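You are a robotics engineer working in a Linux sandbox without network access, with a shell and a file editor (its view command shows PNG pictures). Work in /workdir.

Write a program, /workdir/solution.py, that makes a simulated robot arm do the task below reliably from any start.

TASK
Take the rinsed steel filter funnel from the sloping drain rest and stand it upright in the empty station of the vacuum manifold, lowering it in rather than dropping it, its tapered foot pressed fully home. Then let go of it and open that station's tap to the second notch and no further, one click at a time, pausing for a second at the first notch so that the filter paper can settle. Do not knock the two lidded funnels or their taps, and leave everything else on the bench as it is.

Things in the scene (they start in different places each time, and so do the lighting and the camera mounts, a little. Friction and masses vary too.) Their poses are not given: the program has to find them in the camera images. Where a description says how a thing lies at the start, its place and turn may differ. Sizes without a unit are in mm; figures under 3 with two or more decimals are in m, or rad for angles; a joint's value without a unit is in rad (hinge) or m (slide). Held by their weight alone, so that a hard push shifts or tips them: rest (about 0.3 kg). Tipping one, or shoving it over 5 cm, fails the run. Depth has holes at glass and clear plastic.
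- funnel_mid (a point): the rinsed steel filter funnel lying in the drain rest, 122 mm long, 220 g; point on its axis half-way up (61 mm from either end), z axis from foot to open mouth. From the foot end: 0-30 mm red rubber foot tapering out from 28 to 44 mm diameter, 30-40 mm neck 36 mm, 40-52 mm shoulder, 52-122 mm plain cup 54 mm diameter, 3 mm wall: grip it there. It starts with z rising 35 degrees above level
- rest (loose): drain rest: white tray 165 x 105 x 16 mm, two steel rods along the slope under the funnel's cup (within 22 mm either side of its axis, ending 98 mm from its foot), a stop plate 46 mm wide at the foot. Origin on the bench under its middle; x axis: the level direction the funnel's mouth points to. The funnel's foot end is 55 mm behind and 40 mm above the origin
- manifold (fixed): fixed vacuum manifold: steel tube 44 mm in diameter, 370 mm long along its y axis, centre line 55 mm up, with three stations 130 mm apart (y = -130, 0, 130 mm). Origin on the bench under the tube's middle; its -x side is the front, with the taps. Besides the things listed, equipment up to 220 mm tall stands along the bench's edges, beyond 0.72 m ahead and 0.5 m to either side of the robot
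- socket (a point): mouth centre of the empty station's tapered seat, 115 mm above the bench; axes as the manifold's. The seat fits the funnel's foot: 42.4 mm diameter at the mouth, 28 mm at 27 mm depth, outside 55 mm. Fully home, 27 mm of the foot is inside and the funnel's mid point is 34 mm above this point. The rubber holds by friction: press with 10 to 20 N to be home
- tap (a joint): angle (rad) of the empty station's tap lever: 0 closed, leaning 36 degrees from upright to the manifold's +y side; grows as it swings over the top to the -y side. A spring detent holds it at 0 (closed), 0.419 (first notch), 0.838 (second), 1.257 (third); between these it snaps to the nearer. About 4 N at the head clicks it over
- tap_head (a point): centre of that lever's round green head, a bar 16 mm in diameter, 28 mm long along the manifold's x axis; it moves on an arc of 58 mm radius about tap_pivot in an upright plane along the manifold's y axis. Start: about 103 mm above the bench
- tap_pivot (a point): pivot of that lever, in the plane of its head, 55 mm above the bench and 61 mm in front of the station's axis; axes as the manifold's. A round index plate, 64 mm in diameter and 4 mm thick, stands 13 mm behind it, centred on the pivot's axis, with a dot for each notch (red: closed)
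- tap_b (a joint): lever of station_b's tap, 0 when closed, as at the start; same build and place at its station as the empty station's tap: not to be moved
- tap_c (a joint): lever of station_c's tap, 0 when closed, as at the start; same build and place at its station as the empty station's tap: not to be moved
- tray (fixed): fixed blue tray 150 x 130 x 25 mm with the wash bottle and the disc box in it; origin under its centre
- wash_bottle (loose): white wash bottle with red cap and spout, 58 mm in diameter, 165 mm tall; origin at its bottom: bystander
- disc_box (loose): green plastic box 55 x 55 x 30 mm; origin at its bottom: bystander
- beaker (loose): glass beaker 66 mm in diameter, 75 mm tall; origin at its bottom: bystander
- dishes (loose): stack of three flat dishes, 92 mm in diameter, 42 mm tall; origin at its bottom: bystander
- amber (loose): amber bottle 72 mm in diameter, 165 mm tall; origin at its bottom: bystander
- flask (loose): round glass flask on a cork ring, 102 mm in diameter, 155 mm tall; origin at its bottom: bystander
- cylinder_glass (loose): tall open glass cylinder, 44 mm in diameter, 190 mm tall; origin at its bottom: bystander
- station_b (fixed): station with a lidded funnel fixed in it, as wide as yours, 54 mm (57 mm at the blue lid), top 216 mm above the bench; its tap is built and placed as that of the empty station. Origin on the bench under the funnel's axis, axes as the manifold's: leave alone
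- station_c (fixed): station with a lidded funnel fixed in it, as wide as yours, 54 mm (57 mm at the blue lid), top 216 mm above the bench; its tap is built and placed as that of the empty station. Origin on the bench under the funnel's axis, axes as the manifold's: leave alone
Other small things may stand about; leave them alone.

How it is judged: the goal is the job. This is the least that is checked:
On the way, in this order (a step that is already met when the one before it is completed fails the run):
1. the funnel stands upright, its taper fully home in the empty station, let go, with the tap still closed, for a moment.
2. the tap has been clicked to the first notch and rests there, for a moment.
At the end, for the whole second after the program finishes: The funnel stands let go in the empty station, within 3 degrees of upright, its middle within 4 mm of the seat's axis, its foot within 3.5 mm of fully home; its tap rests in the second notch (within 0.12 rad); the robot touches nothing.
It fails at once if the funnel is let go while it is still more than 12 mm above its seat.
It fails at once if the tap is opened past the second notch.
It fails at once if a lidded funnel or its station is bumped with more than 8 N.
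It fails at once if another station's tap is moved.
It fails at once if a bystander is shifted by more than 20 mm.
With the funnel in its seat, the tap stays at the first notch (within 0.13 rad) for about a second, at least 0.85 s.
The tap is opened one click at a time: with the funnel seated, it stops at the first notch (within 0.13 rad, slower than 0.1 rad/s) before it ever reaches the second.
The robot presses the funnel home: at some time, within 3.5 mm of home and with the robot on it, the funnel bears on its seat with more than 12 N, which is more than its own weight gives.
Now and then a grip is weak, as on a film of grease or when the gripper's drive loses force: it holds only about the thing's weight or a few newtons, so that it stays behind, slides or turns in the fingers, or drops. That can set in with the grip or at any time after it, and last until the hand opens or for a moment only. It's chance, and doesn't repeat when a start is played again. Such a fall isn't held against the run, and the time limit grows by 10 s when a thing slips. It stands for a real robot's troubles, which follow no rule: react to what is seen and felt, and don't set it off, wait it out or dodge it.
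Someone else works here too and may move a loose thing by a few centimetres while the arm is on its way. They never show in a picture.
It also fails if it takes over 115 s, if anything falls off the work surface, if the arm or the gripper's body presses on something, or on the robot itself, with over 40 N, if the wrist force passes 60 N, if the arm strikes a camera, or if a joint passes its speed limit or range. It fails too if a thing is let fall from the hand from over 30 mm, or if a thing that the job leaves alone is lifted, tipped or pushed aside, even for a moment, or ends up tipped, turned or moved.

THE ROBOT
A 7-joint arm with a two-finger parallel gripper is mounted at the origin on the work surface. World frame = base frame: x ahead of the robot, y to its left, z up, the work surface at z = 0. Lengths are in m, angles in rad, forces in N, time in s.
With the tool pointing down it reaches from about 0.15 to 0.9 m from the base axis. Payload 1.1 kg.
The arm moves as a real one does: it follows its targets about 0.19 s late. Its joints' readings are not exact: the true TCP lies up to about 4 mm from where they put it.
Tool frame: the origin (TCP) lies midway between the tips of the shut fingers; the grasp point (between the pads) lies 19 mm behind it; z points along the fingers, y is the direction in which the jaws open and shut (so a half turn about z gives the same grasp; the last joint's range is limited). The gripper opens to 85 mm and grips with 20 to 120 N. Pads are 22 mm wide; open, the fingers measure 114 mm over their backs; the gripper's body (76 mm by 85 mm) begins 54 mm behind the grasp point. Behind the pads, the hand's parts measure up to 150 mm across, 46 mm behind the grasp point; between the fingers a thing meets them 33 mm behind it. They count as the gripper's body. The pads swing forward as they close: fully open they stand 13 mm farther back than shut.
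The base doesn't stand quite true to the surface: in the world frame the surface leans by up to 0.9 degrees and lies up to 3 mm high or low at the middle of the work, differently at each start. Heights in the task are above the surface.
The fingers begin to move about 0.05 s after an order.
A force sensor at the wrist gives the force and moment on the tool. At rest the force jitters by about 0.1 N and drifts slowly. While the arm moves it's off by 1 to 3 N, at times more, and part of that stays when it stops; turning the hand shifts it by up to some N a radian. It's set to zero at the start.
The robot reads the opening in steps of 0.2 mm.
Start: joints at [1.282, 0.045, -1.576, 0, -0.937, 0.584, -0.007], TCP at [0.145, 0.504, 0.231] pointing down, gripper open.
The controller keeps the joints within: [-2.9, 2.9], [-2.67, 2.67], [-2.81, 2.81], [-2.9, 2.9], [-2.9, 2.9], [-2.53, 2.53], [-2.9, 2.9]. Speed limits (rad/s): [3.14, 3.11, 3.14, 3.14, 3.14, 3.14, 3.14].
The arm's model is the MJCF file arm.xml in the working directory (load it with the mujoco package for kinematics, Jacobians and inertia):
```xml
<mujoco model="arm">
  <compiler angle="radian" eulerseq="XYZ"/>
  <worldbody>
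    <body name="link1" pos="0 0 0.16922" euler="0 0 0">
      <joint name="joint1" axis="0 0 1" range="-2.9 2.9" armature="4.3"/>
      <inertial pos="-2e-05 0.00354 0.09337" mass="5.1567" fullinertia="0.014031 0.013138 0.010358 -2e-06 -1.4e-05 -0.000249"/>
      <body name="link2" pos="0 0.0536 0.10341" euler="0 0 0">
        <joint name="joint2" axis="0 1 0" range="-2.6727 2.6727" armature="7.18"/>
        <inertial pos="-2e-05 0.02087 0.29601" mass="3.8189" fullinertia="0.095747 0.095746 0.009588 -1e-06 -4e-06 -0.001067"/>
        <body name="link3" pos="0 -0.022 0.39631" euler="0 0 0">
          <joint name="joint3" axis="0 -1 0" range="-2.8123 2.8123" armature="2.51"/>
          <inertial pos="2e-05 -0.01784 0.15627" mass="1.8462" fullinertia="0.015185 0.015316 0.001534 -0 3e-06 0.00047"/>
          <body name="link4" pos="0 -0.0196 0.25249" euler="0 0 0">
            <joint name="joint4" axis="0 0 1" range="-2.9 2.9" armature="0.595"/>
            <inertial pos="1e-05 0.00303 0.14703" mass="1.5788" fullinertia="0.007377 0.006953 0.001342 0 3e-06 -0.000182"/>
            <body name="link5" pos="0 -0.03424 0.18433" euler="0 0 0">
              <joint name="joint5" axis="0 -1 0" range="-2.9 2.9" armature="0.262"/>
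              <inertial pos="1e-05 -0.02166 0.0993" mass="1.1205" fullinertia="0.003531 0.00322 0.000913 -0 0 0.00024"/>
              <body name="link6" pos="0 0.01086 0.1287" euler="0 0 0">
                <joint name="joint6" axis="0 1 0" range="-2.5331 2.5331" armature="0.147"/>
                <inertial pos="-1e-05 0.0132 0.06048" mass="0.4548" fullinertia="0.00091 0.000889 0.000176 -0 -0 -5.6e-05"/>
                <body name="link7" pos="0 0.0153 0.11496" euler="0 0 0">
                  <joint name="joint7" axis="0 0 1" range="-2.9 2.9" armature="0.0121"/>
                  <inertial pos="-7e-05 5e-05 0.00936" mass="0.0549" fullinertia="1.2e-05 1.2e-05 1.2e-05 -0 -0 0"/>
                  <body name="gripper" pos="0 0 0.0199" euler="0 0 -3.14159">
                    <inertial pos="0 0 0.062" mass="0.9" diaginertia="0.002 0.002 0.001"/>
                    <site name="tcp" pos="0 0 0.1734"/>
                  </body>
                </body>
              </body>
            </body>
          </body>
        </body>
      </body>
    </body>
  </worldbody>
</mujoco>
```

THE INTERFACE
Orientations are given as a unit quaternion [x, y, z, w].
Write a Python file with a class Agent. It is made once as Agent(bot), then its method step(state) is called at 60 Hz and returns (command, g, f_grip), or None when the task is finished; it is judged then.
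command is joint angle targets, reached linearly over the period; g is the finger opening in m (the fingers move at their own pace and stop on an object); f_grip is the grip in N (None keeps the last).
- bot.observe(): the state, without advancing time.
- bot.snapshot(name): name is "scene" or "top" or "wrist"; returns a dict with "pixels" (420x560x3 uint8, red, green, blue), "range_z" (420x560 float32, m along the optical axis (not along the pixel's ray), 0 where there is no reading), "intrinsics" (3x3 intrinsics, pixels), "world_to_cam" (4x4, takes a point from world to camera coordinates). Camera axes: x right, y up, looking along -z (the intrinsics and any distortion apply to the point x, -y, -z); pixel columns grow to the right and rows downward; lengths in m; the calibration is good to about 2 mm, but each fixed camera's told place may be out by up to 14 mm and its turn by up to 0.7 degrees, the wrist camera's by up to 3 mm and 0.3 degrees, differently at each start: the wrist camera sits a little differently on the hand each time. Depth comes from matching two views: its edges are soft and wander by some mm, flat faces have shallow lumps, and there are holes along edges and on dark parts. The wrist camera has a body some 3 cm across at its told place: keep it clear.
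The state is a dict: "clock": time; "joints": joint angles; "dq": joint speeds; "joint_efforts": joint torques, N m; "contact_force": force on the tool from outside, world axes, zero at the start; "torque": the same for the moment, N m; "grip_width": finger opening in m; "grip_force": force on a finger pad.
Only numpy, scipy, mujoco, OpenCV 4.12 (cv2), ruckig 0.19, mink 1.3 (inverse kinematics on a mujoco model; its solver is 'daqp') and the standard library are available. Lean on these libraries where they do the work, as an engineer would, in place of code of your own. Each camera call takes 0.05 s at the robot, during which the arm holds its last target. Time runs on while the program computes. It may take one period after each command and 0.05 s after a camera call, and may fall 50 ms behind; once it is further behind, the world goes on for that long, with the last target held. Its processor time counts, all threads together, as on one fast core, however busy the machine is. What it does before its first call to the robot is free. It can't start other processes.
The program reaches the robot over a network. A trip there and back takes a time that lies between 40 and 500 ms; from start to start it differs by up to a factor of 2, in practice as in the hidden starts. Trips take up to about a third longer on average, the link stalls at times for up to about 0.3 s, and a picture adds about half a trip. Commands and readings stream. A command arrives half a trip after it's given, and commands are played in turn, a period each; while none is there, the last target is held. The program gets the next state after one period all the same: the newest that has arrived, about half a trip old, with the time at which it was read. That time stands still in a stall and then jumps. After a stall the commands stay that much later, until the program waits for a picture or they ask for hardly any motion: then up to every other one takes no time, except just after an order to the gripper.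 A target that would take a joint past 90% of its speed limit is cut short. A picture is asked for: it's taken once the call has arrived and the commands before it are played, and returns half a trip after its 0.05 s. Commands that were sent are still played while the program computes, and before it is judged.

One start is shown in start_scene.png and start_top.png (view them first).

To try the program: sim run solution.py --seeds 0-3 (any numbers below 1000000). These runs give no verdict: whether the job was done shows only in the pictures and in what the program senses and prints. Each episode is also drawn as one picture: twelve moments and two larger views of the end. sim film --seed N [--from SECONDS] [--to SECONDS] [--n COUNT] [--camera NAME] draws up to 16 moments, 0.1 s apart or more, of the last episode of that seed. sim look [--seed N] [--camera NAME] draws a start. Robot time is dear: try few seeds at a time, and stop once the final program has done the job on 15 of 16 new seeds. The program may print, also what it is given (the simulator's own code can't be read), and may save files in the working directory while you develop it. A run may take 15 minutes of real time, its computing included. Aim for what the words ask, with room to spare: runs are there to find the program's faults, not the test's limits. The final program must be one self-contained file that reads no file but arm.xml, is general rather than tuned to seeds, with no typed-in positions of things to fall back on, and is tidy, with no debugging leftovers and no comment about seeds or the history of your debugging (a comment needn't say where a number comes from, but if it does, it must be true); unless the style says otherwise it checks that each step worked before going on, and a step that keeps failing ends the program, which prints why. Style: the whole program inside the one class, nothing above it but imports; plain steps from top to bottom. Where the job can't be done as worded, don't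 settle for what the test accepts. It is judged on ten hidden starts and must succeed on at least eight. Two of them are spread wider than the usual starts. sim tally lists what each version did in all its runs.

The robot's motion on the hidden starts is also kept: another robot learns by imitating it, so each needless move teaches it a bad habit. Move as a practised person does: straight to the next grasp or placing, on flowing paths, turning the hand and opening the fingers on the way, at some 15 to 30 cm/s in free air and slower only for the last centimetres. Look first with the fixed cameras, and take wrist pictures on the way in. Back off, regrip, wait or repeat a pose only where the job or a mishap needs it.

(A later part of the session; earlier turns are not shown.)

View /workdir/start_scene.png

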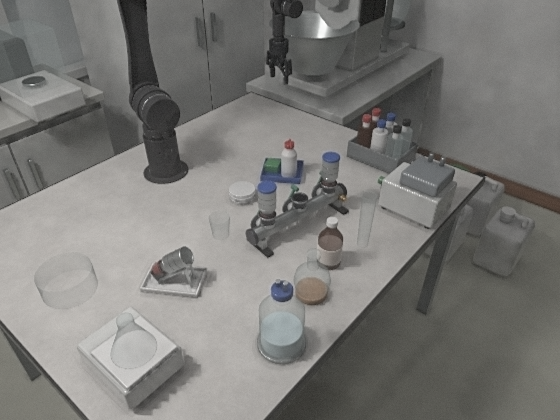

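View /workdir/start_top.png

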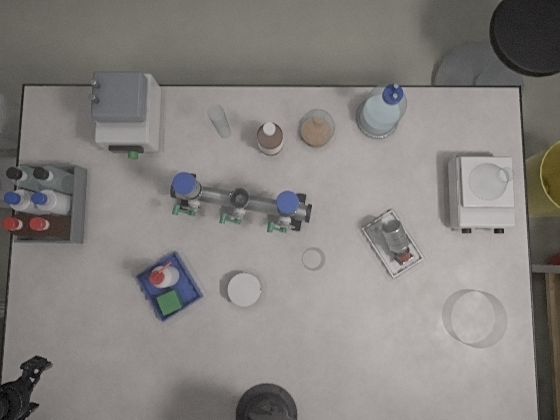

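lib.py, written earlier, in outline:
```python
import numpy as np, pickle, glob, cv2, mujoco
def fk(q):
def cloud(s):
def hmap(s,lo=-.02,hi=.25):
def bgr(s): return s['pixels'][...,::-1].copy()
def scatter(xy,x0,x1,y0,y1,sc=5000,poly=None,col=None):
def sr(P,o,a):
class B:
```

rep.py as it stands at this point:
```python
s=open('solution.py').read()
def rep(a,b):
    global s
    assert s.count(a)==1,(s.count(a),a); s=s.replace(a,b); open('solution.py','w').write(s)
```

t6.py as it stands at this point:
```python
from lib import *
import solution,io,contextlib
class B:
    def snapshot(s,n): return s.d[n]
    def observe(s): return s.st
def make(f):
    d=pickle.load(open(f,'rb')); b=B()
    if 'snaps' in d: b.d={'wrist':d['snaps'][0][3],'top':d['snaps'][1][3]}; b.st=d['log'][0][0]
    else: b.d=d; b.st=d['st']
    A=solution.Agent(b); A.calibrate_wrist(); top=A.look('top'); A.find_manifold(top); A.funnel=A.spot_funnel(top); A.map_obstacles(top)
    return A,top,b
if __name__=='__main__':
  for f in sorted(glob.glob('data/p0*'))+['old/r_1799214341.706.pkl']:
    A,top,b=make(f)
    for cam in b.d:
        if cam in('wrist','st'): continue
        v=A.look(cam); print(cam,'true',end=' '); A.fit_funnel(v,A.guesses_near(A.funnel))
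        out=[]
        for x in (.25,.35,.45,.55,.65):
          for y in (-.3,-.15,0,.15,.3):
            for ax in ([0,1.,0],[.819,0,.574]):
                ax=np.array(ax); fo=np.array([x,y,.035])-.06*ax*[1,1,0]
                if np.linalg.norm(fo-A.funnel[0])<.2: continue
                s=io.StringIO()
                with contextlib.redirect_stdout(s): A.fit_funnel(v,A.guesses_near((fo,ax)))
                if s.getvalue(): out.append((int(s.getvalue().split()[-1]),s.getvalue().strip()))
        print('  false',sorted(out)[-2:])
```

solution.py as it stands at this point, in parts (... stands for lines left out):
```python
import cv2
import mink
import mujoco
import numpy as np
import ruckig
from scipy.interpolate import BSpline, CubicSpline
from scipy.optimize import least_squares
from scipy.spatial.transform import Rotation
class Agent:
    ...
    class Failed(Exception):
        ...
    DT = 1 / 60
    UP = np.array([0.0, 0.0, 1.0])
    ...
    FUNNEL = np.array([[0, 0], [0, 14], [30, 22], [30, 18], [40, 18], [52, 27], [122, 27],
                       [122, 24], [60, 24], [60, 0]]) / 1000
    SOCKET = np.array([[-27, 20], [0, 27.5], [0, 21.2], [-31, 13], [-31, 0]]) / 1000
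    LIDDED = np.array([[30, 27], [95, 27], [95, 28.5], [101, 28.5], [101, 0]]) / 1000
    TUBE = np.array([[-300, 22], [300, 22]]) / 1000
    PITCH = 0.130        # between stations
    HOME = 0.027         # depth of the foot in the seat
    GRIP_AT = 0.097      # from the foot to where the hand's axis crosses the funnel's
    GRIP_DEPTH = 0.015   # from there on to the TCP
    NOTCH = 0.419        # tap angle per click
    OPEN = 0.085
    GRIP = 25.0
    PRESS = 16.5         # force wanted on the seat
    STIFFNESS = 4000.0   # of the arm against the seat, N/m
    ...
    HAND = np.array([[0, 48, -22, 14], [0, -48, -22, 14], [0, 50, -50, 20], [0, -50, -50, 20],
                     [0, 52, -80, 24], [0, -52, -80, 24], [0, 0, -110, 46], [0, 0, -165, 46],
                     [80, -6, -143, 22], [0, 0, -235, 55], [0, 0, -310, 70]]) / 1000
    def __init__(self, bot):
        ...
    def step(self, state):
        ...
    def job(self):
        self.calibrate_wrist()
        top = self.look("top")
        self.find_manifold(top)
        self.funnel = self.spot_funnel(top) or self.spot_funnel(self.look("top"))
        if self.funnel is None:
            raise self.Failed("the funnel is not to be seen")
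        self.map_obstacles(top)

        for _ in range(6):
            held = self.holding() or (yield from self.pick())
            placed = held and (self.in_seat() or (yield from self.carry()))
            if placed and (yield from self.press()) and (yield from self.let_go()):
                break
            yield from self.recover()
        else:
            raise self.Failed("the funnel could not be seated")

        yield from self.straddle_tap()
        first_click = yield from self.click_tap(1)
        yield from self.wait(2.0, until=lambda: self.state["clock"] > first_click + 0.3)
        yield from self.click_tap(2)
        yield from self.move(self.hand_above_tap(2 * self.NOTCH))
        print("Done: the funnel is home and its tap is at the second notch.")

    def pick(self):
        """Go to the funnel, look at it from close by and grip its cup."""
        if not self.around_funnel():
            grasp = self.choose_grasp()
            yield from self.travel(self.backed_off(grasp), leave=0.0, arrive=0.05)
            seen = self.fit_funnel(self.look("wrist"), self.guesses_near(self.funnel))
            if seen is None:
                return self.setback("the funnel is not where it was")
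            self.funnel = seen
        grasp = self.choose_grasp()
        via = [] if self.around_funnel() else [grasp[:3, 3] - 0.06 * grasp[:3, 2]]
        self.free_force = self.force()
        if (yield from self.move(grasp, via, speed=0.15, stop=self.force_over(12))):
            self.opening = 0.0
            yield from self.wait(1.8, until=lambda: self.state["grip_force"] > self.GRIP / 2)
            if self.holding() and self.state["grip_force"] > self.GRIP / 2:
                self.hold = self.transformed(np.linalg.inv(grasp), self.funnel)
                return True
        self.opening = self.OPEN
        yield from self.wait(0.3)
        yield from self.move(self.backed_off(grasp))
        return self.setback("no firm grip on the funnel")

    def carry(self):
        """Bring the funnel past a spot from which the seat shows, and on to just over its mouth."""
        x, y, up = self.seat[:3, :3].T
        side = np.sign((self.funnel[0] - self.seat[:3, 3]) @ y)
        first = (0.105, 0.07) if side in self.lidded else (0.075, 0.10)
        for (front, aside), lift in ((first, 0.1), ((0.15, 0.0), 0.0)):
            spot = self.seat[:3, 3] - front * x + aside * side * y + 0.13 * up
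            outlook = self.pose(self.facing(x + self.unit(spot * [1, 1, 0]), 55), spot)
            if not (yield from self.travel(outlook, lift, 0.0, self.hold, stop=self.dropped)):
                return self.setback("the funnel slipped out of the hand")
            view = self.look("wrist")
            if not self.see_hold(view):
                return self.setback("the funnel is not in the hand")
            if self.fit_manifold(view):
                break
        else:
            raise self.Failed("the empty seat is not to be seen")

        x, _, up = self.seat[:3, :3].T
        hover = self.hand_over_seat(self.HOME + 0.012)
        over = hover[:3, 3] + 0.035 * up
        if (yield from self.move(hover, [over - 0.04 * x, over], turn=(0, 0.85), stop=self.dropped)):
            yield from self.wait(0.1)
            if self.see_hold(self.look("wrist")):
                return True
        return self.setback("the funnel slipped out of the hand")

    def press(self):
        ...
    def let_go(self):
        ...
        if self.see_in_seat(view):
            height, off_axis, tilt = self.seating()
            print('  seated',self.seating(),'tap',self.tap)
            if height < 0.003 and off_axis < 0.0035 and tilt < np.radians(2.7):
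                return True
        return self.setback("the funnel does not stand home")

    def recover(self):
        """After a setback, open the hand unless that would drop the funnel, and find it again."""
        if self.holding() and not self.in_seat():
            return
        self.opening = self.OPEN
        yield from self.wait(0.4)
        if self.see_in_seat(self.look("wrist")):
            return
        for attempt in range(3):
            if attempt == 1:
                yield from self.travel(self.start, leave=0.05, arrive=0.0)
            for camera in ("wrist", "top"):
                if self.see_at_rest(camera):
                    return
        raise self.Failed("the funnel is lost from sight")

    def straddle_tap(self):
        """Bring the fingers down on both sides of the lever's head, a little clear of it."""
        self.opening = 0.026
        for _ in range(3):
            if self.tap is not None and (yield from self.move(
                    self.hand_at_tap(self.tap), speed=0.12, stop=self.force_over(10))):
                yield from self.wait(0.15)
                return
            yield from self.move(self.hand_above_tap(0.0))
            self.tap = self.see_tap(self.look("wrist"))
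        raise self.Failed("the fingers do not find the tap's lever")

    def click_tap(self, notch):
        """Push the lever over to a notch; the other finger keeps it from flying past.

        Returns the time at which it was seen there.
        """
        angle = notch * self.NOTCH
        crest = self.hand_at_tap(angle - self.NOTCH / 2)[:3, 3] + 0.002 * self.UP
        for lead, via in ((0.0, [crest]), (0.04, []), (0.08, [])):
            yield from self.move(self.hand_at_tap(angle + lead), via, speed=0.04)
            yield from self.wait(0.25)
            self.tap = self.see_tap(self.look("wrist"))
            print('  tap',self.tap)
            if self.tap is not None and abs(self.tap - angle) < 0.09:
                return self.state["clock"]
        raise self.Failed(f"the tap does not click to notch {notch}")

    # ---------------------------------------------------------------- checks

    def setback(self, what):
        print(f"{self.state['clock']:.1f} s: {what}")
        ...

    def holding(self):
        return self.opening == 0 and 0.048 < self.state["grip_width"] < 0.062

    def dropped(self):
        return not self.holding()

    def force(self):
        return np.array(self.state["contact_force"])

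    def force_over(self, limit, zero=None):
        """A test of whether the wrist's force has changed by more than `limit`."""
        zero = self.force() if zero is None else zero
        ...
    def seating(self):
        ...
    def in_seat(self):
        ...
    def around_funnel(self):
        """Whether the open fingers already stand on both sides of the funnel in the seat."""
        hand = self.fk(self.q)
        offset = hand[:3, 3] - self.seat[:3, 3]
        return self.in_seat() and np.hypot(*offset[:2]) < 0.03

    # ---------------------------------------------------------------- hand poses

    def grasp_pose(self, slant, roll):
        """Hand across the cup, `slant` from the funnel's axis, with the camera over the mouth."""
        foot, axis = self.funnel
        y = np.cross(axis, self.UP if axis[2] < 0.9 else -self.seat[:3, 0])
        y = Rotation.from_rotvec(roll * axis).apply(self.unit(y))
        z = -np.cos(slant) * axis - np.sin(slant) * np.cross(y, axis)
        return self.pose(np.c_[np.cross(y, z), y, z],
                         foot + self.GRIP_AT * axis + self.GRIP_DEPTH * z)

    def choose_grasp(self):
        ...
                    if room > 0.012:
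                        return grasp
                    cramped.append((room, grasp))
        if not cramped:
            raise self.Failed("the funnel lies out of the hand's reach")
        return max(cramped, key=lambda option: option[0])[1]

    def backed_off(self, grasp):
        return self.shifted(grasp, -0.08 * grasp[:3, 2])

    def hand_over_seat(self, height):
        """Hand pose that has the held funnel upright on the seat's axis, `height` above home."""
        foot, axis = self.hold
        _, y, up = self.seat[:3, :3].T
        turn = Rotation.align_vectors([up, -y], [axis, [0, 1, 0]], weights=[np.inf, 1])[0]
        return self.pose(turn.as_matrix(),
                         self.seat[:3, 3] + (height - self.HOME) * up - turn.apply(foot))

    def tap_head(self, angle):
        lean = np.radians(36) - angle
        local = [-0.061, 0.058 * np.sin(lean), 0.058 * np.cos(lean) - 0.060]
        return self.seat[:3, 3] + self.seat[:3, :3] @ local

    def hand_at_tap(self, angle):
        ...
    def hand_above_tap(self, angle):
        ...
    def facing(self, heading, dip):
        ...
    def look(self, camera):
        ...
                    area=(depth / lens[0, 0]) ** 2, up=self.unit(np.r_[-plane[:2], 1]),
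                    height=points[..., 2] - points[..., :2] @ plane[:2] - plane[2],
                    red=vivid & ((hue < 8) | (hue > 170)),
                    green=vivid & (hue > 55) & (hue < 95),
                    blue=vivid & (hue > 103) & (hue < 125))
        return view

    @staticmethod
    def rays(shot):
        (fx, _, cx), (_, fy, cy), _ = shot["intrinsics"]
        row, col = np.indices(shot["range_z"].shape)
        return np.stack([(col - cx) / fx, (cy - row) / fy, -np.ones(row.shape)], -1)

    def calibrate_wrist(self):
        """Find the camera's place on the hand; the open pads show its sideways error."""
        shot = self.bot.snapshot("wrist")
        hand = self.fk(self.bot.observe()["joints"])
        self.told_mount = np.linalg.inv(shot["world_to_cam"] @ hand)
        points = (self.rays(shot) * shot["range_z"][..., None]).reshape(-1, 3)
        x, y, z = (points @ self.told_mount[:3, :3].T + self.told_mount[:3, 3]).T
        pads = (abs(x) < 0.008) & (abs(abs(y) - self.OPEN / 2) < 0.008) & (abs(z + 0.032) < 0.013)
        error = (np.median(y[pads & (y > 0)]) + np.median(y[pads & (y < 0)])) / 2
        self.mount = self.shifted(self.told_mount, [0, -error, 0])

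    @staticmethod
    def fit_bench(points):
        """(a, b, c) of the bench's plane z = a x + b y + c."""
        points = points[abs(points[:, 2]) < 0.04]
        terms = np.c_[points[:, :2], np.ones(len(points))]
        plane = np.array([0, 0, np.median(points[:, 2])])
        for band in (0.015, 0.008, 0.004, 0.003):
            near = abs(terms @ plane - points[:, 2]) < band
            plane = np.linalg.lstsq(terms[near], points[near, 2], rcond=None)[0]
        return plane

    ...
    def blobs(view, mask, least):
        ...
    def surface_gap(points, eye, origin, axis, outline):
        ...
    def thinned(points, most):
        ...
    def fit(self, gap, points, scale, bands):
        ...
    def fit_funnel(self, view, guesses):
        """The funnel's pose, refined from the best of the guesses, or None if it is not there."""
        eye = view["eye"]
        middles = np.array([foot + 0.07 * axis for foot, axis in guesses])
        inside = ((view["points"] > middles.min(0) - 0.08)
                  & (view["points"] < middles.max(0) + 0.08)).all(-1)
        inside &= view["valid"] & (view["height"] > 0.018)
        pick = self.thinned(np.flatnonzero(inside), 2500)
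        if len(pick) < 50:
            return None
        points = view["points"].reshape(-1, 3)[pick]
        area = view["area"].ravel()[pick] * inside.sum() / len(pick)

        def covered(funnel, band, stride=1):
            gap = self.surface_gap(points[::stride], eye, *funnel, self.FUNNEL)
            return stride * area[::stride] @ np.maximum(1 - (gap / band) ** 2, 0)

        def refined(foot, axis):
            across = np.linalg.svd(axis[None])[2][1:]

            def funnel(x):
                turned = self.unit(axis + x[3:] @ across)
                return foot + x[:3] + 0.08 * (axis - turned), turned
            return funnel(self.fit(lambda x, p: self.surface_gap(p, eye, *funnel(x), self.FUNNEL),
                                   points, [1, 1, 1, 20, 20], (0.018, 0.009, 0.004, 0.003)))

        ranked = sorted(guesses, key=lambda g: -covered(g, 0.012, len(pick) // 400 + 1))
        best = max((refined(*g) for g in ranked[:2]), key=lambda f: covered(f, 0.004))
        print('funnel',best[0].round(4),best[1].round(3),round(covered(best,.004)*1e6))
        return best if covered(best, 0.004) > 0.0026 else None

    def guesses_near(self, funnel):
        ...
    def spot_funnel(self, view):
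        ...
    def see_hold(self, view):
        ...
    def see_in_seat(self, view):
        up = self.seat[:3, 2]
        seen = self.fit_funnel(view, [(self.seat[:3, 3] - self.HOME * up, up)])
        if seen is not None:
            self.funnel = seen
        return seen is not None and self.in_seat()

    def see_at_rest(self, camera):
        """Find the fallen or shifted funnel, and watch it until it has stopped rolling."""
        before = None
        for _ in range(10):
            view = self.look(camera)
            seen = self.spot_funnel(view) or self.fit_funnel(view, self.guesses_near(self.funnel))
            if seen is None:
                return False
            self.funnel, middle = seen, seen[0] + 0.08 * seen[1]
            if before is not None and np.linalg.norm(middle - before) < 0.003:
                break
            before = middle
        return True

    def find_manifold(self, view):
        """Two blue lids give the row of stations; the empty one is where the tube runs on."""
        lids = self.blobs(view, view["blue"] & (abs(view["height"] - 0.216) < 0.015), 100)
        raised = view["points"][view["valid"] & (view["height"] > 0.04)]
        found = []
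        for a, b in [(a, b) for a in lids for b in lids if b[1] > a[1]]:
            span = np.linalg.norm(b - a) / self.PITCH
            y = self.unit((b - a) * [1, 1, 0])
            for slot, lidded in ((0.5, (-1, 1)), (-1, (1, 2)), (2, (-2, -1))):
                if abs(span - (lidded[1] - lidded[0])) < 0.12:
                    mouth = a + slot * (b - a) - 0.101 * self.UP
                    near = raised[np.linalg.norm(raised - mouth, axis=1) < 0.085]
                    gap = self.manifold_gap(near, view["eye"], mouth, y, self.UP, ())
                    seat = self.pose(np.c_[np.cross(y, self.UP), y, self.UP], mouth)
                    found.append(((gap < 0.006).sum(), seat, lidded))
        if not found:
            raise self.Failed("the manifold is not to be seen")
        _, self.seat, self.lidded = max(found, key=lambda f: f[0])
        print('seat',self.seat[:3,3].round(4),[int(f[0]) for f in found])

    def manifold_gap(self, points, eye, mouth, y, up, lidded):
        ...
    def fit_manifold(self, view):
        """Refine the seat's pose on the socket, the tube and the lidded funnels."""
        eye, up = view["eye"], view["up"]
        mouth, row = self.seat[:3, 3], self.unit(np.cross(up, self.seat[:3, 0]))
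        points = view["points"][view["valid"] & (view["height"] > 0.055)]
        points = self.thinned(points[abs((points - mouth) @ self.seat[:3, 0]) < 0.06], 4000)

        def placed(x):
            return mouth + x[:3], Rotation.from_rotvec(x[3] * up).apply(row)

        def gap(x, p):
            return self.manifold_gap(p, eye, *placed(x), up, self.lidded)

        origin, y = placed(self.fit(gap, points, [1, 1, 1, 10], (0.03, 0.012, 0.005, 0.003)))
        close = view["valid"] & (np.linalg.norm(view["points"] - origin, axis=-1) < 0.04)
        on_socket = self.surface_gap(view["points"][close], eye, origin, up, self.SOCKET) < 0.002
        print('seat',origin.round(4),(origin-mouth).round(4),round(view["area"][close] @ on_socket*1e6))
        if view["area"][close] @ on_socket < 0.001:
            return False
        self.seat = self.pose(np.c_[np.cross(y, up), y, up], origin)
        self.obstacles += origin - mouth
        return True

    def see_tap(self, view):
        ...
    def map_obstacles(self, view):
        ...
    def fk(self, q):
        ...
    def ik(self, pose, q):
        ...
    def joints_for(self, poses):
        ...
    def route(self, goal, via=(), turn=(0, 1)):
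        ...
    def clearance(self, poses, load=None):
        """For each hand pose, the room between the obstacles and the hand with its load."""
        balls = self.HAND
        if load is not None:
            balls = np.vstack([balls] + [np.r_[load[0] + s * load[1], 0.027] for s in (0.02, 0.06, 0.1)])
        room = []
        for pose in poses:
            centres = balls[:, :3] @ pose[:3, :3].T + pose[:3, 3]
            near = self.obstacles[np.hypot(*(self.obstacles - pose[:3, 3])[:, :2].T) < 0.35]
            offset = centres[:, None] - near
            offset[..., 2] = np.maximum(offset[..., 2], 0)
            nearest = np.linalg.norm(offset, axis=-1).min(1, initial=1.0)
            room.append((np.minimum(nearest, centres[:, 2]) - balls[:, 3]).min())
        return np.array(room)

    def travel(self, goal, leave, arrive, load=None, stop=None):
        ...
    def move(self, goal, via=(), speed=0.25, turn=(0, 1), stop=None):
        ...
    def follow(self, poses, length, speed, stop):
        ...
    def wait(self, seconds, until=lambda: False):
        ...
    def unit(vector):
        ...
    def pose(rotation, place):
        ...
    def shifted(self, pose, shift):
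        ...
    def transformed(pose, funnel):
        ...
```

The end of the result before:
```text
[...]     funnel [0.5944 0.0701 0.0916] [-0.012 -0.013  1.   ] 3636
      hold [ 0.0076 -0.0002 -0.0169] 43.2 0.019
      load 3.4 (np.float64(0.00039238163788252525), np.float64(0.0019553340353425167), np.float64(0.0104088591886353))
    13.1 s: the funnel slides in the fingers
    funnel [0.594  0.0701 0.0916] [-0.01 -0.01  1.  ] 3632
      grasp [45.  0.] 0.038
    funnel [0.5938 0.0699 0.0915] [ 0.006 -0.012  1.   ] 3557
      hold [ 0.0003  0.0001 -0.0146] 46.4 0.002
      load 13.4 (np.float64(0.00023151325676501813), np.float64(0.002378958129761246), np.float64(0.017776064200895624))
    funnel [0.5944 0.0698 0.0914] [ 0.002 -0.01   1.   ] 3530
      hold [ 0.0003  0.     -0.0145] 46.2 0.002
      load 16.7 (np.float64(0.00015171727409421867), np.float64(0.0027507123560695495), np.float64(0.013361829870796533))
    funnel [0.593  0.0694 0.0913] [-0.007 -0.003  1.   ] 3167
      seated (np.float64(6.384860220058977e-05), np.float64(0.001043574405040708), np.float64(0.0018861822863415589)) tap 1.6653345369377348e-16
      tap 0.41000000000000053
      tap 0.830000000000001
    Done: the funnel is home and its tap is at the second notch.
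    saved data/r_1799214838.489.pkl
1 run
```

```bash
cd /workdir; python - <<'E'
from lib import *
rows=[]
for f in ('data/r_1799214778.603.pkl','data/r_1799214787.499.pkl'):
    d=pickle.load(open(f,'rb')); S=d['snaps']; print([(s[0],round(s[2]['clock'],1)) for s in S[:14]])
    idx=[5,7,9] if '778' in f else [5,8,9]
    rows.append(np.hstack([bgr(S[i][3]) for i in idx]))
cv2.imwrite('m.png',np.vstack(rows))
E
```

View /workdir/m.png

View /workdir/pics/film_29_17.png

```text
[('wrist', 0.3), ('top', 0.6), ('wrist', 4.9), ('wrist', 8.7), ('wrist', 9.6), ('wrist', 10.0), ('wrist', 10.4), ('wrist', 12.3), ('wrist', 13.1), ('wrist', 13.4), ('top', 13.8), ('top', 14.2), ('wrist', 15.4), ('wrist', 16.3)]
[('wrist', 0.3), ('top', 0.8), ('wrist', 2.9), ('wrist', 6.6), ('wrist', 7.5), ('wrist', 8.0), ('top', 8.5), ('wrist', 11.3), ('top', 11.9), ('top', 12.4), ('top', 13.0), ('wrist', 16.3), ('wrist', 17.2), ('wrist', 17.7)]
```

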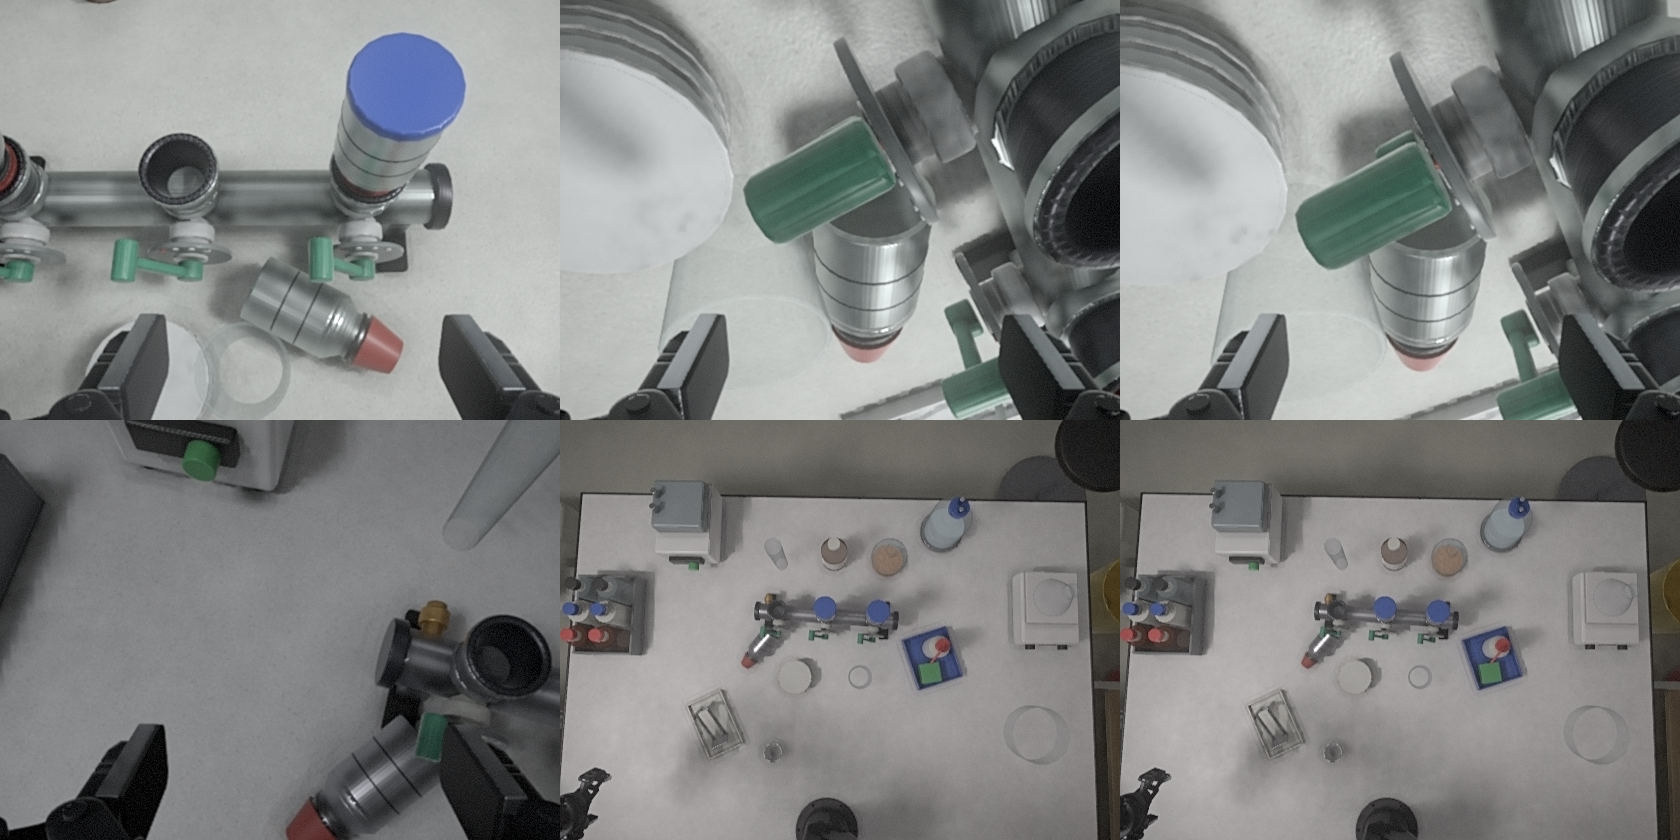

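```text
The path /workdir/pics/film_29_17.png does not exist. Please provide a valid path.
```

```bash
cd /workdir; python - <<'E'
import rep as R
from rep import rep
def cut(a,b): return R.s[R.s.index(a):R.s.index(b)]
rep(cut("        for _ in range(6):\n            held","        yield from self.straddle_tap()"),'''        for _ in range(8):
            if self.holding() or (yield from self.pick()):
                if self.awkward_hold():
                    if (yield from self.put_back()):
                        continue
                elif ((self.in_seat() or (yield from self.carry()))
                      and (yield from self.press()) and (yield from self.let_go())):
                    break
            yield from self.recover()
        else:
            raise self.Failed("the funnel could not be seated")

''')
rep("        self.map_obstacles(top)\n","        self.in_rest = self.funnel\n        self.map_obstacles(top)\n")
rep(cut("    def pick(self):","    def carry(self):"),'''    def pick(self):
        """Go to the funnel, look at it from close by and grip its cup."""
        if not self.around_funnel() and not (yield from self.approach()):
            return self.setback("the funnel is not where it was")
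        grasp = self.choose_grasp()
        via = [] if self.around_funnel() else [grasp[:3, 3] - 0.06 * grasp[:3, 2]]
        self.free_force = self.force()
        if (yield from self.move(grasp, via, speed=0.15, stop=self.force_over(12))):
            self.opening = 0.0
            firm = yield from self.wait(1.8, until=lambda: self.state["grip_force"] > self.GRIP / 2)
            if firm and self.holding():
                self.hold = self.transformed(np.linalg.inv(grasp), self.funnel)
                if self.fallen():
                    yield from self.draw_clear()
                return True
        self.opening = self.OPEN
        yield from self.wait(0.3)
        yield from self.move(self.backed_off(grasp))
        return self.setback("no firm grip on the funnel")

    def approach(self):
        """Bring the hand near the funnel and measure its pose with the wrist camera."""
        fallen, expected = self.fallen(), self.middle(self.funnel)
        if fallen:
            outward = self.unit(expected * [1, 1, 0])
            outlook = self.pose(self.facing(outward, 80), [*(expected - 0.06 * outward)[:2], 0.25])
        else:
            outlook = self.backed_off(self.choose_grasp())
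        yield from self.travel(outlook, leave=0.0, arrive=0.0 if fallen else 0.05)
        seen = self.fit_funnel(self.look("wrist"), self.guesses_near(self.funnel))
        if seen is None:
            return False
        self.funnel = seen
        if fallen:
            self.top_error = self.middle(seen) - expected
            yield from self.travel(self.backed_off(self.choose_grasp()), leave=0.0, arrive=0.05)
        elif not self.in_seat():
            self.in_rest = seen
        return True

''')
rep('''            if self.fit_manifold(view):
                break
''','''            if self.awkward_hold():
                return self.setback("the funnel has turned too far in the fingers")
            if self.fit_manifold(view):
                break
''')
rep(cut("    def recover(self):","    def straddle_tap"),'''    def recover(self):
        """After a setback, open the hand unless that would drop the funnel, and find it again."""
        if self.holding() and not self.in_seat():
            return
        self.opening = self.OPEN
        yield from self.wait(0.4)
        view = self.look("wrist")
        if self.see_in_seat(view):
            return
        seen = self.fit_funnel(view, self.guesses_near(self.in_rest))
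        if seen is not None:
            self.funnel = seen
            if not self.fallen():
                return
        if not self.see_from_top():
            yield from self.travel(self.start, leave=0.05, arrive=0.0)  # out of the camera's way
            if not self.see_from_top() and not self.see_from_top():
                raise self.Failed("the funnel is lost from sight")

    def draw_clear(self):
        """Ease a fallen funnel out towards the side with the most room."""
        steps = [[0, 0, 0.03]] + [[0.04 * np.cos(a), 0.04 * np.sin(a), 0.03]
                                  for a in np.radians(np.arange(0, 360, 45))]
        poses = [self.shifted(self.fk(self.q), step) for step in steps]
        best = poses[np.minimum(self.clearance(poses, self.hold), 0.015).argmax()]
        yield from self.move(best, speed=0.08, stop=self.dropped)

    def put_back(self):
        """Lay the funnel in its rest, where it can be taken with a grip that suits the seat."""
        foot, axis = self.in_rest
        goal = self.hand_for(foot + 0.004 * axis + 0.003 * self.UP, axis, np.cross(axis, self.UP))
        if not (yield from self.travel(self.shifted(goal, 0.05 * self.UP), 0.1, 0.06, self.hold,
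                                       stop=self.dropped)):
            return self.setback("the funnel slipped out of the hand")
        yield from self.move(goal, speed=0.04, stop=self.force_over(10))
        yield from self.wait(0.3)
        self.opening = self.OPEN
        yield from self.wait(0.3)
        yield from self.move(self.backed_off(goal))
        self.funnel = self.in_rest
        return True

''')
rep('''    def force(self):''','''    def awkward_hold(self):
        """Whether the hand would have to lie almost level to stand the funnel upright."""
        return -self.hold[1][2] < np.cos(np.radians(68))

    def fallen(self):
        return self.funnel[1][2] < np.sin(np.radians(27))

    def force(self):''')
rep(cut("    def grasp_pose(","    def backed_off"),'''    def grasp_pose(self, slant, place, roll):
        """Hand across the cup, `slant` from the funnel's axis, with the camera over the mouth."""
        foot, axis = self.funnel
        y = np.cross(axis, self.UP if axis[2] < 0.9 else -self.seat[:3, 0])
        y = Rotation.from_rotvec(roll * axis).apply(self.unit(y))
        z = -np.cos(slant) * axis - np.sin(slant) * np.cross(y, axis)
        return self.pose(np.c_[np.cross(y, z), y, z], foot + place * axis + self.GRIP_DEPTH * z)

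    def choose_grasp(self):
        """The plainest grasp that the arm reaches with room to spare, or else the roomiest."""
        styles = [(45, self.GRIP_AT), (54, self.GRIP_AT), (62, self.GRIP_AT)]
        if self.fallen():
            styles += [(90, self.GRIP_AT), (90, 0.07), (104, 0.085), (115, 0.068)]
        grasps = [self.grasp_pose(np.radians(slant), place, np.radians(roll))
                  for slant, place in styles for roll in (0, 10, -10, 18, -18)]
        rooms = [self.clearance([g, self.backed_off(g, 0.04), self.backed_off(g)]).min()
                 for g in grasps]
        for n in np.argsort(-np.minimum(rooms, 0.01), kind="stable"):
            way_in = [*self.route(self.backed_off(grasps[n]))[0], grasps[n]]
            if rooms[n] > -0.012 and self.joints_for(way_in[:-1]) and self.joints_for(way_in):
                print('  grasp',styles[n//5],n%5,round(rooms[n],3))
                return grasps[n]
        raise self.Failed("the hand cannot get at the funnel where it lies")

''')
rep('''    def backed_off(self, grasp):
        return self.shifted(grasp, -0.08 * grasp[:3, 2])''','''    def backed_off(self, grasp, distance=0.08):
        return self.shifted(grasp, -distance * grasp[:3, 2])''')
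rep(cut("    def hand_over_seat","    def tap_head"),'''    def hand_for(self, foot, axis, jaws):
        """Hand pose that gives the held funnel this pose, with the jaws' line along `jaws`."""
        turn, _ = Rotation.align_vectors([axis, jaws], [self.hold[1], [0, 1, 0]], weights=[np.inf, 1])
        return self.pose(turn.as_matrix(), foot - turn.apply(self.hold[0]))

    def hand_over_seat(self, height):
        """Hand pose that has the held funnel upright on the seat's axis, `height` above home."""
        _, y, up = self.seat[:3, :3].T
        return self.hand_for(self.seat[:3, 3] + (height - self.HOME) * up, up, -y)

''')
rep(cut("    def see_at_rest","    def find_manifold"),'''    def see_from_top(self):
        """Find the fallen or shifted funnel, and watch it until it has stopped rolling."""
        before = None
        for _ in range(10):
            seen = self.spot_funnel(self.look("top"))
            if seen is None:
                return False
            self.funnel = seen
            if before is not None and np.linalg.norm(self.middle(seen) - before) < 0.004:
                break
            before = self.middle(seen)
        return True

''')
rep("> 0.0026 else None","> 0.0024 else None")
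rep("        self.obstacles += origin - mouth\n","        self.top_error = origin - self.top_mouth\n")
rep("        _, self.seat, self.lidded = max(found, key=lambda f: f[0])\n","        _, self.seat, self.lidded = max(found, key=lambda f: f[0])\n        self.top_mouth, self.top_error = self.seat[:3, 3], np.zeros(3)\n")
rep('''        room = []
        for pose in poses:''','''        tops = self.obstacles + self.top_error
        room = []
        for pose in poses:''')
rep("near = self.obstacles[np.hypot(*(self.obstacles - pose[:3, 3])[:, :2].T) < 0.35]","near = tops[np.hypot(*(tops - pose[:3, 3])[:, :2].T) < 0.35]")
rep('''    @staticmethod
    def transformed(''','''    @staticmethod
    def middle(funnel):
        return funnel[0] + 0.061 * funnel[1]

    @staticmethod
    def transformed(''')
E
cat > t8.py <<'E'
from t6 import *
ims=[]
for f in ('data/r_1799214778.603.pkl','data/r_1799214787.499.pkl'):
    A,top,b=make(f); o=A.obstacles; o=o[(abs(o[:,1])<.7)&(o[:,0]<.95)&(o[:,0]>0)]; print(len(A.obstacles))
    im=np.full((760,1120,3),255,'u1')
    for p in o: cv2.circle(im,(int((.7-p[1])*800),int((.95-p[0])*800)),3,[int(c) for c in cv2.applyColorMap(np.uint8([[min(255,max(0,p[2]*1100))]]),cv2.COLORMAP_TURBO)[0,0]],-1)
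    ims.append(im)
cv2.imwrite('m.png',np.vstack(ims))
E
python t8.py
mkf(){ (cat solution.py devtail.py; echo "WHERE,TICK,LAST,WIDTH=$2"; cat fault.py) > $1; }
mv data/r_* old;  mkf fb.py "'carry',70,20,0.06"; sim run fb.py --seeds 16-17 | grep -v '^     move'
```

View /workdir/m.png

```text
seat [0.4895 0.0301 0.1177] [730]
funnel [ 0.2787 -0.3212  0.044 ] [ 0.791 -0.154  0.593] 3858
2622
seat [0.5785 0.1508 0.1116] [31, 648]
funnel [0.2211 0.3055 0.0396] [0.728 0.379 0.572] 4089
2687
seed 16: stopped at 19.31 s: the force at the wrist passed 60 N (19.31 s, 0.53 s of it while the program computed)
  peaks (forces smoothed over 0.04 s; joint_speed as a share of its limit): {'wrist_N': 63.78, 'joint_speed': 0.51}
  printed:
    seat [0.4895 0.0301 0.1177] [730]
    funnel [ 0.2787 -0.3212  0.044 ] [ 0.791 -0.154  0.593] 3858
      grasp (45, 0.097) 0 0.03
     arch 0.0 [180 180 151 126 106  97 101 112 124 129 124 121 127 132 117  92  74  68
      78  79  74  84 101 124 122 105]
    funnel [ 0.2856 -0.3112  0.048 ] [ 0.804 -0.167  0.571] 3547
      grasp (45, 0.097) 0 0.03
     arch 0.0 [-20  -6  22  48  73  98  87  75  73  69  69  68]
    FAULT 7.6333
    8.8 s: the funnel is not in the hand
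    funnel [0.486  0.032  0.0852] [0.126 0.072 0.989] 701
     arch 0.0 [ 89 110 132 154 175 172 169 170 166 161 145 132 125 128 141 160 184 180]
    funnel [ 0.2954 -0.1211  0.0323] [ 0.88   0.475 -0.006] 3601
    funnel [ 0.2964 -0.1217  0.0313] [0.872 0.489 0.012] 3582
     arch 0.0 [180 186 165 149 139 138 146 161 181 195 205 212 207 196 191 184 178 164]
    funnel [ 0.2959 -0.1128  0.033 ] [ 0.889  0.458 -0.008] 5131
      grasp (104, 0.085) 3 0.001
     arch 0.0 [161 138 124 110  90  65  41  24]
      grasp (104, 0.085) 3 0.001
seed 17: ran (40.89 s, 1.03 s of it while the program computed)
  peaks (forces smoothed over 0.04 s; joint_speed as a share of its limit): {'wrist_N': 22.33, 'joint_speed': 0.48}
  printed:
    seat [0.5785 0.1508 0.1116] [31, 648]
    funnel [0.2211 0.3055 0.0396] [0.728 0.379 0.572] 4089
      grasp (45, 0.097) 0 0.026
     arch 0.0 [183 187 189 174 162 153 144 131 112]
    funnel [0.2387 0.2945 0.0462] [0.736 0.351 0.579] 3550
      grasp (45, 0.097) 0 0.026
     arch 0.0 [-24  -6  18  39  57  75  94 119 100  78]
    FAULT 5.6333
    6.6 s: the funnel is not in the hand
    funnel [0.5903 0.1363 0.0849] [-0.014  0.06   0.998] 487
     arch 0.0 [135 158 172 186 200 194 190 189 184 181 181 187 192 184]
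    funnel [0.4614 0.2931 0.0258] [ 0.797 -0.602  0.048] 3488
    funnel [0.4623 0.2901 0.0268] [ 0.816 -0.577  0.029] 3638
     arch 0.0 [183 190 193 183 179 180 182 184 185 186 182 166 155]
    funnel [0.4736 0.2741 0.0304] [ 0.814 -0.579  0.048] 5149
      grasp (90, 0.07) 4 0.011
     arch 0.0 [151 137 118  99  81  65  51  39]
      grasp (90, 0.07) 4 0.011
     arch 0.0 [18 21 40 64 78 81 61 50 49 49 40 11]
      grasp (45, 0.097) 0 0.027
     arch 0.0 [ 79  90 104 118 119 101]
    funnel [0.2398 0.2958 0.0449] [0.725 0.335 0.602] 3270
      grasp (45, 0.097) 0 0.028
     arch 0.0 [-21 -13  12  32  48  62  80 103 115  92]
    funnel [0.474  0.2496 0.1563] [0.177 0.044 0.983] 3590
      hold [ 0.0001  0.0001 -0.0137] 45.1 -0.003
    seat [0.5937 0.1346 0.12  ] [ 0.0152 -0.0162  0.0084] 2194
    funnel [0.5937 0.1351 0.137 ] [-0.004 -0.014  1.   ] 3577
      hold [ 0.0001  0.0001 -0.0137] 45.1 -0.0
    funnel [0.5948 0.1352 0.0934] [ 0.006 -0.005  1.   ] 3584
      hold [-0.0001  0.     -0.0138] 45.8 -0.007
      load 14.9 (np.float64(0.00035814404369884437), np.float64(0.0016560236883781424), np.float64(0.009034569074056805))
    funnel [0.5945 0.1351 0.0935] [-0.001 -0.014  1.   ] 3326
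      seated (np.float64(0.0004915029341486972), np.float64(0.000675947226123348), np.float64(0.003966583249274855)) tap -0.009999999999999842
      tap 0.41000000000000053
      tap 0.830000000000001
    Done: the funnel is home and its tap is at the second notch.
    saved data/r_1799215062.832.pkl
seed 16 drawn, picture: /workdir/pics/film_29_16.png
seed 17 drawn, picture: /workdir/pics/film_29_17.png
2 run
```

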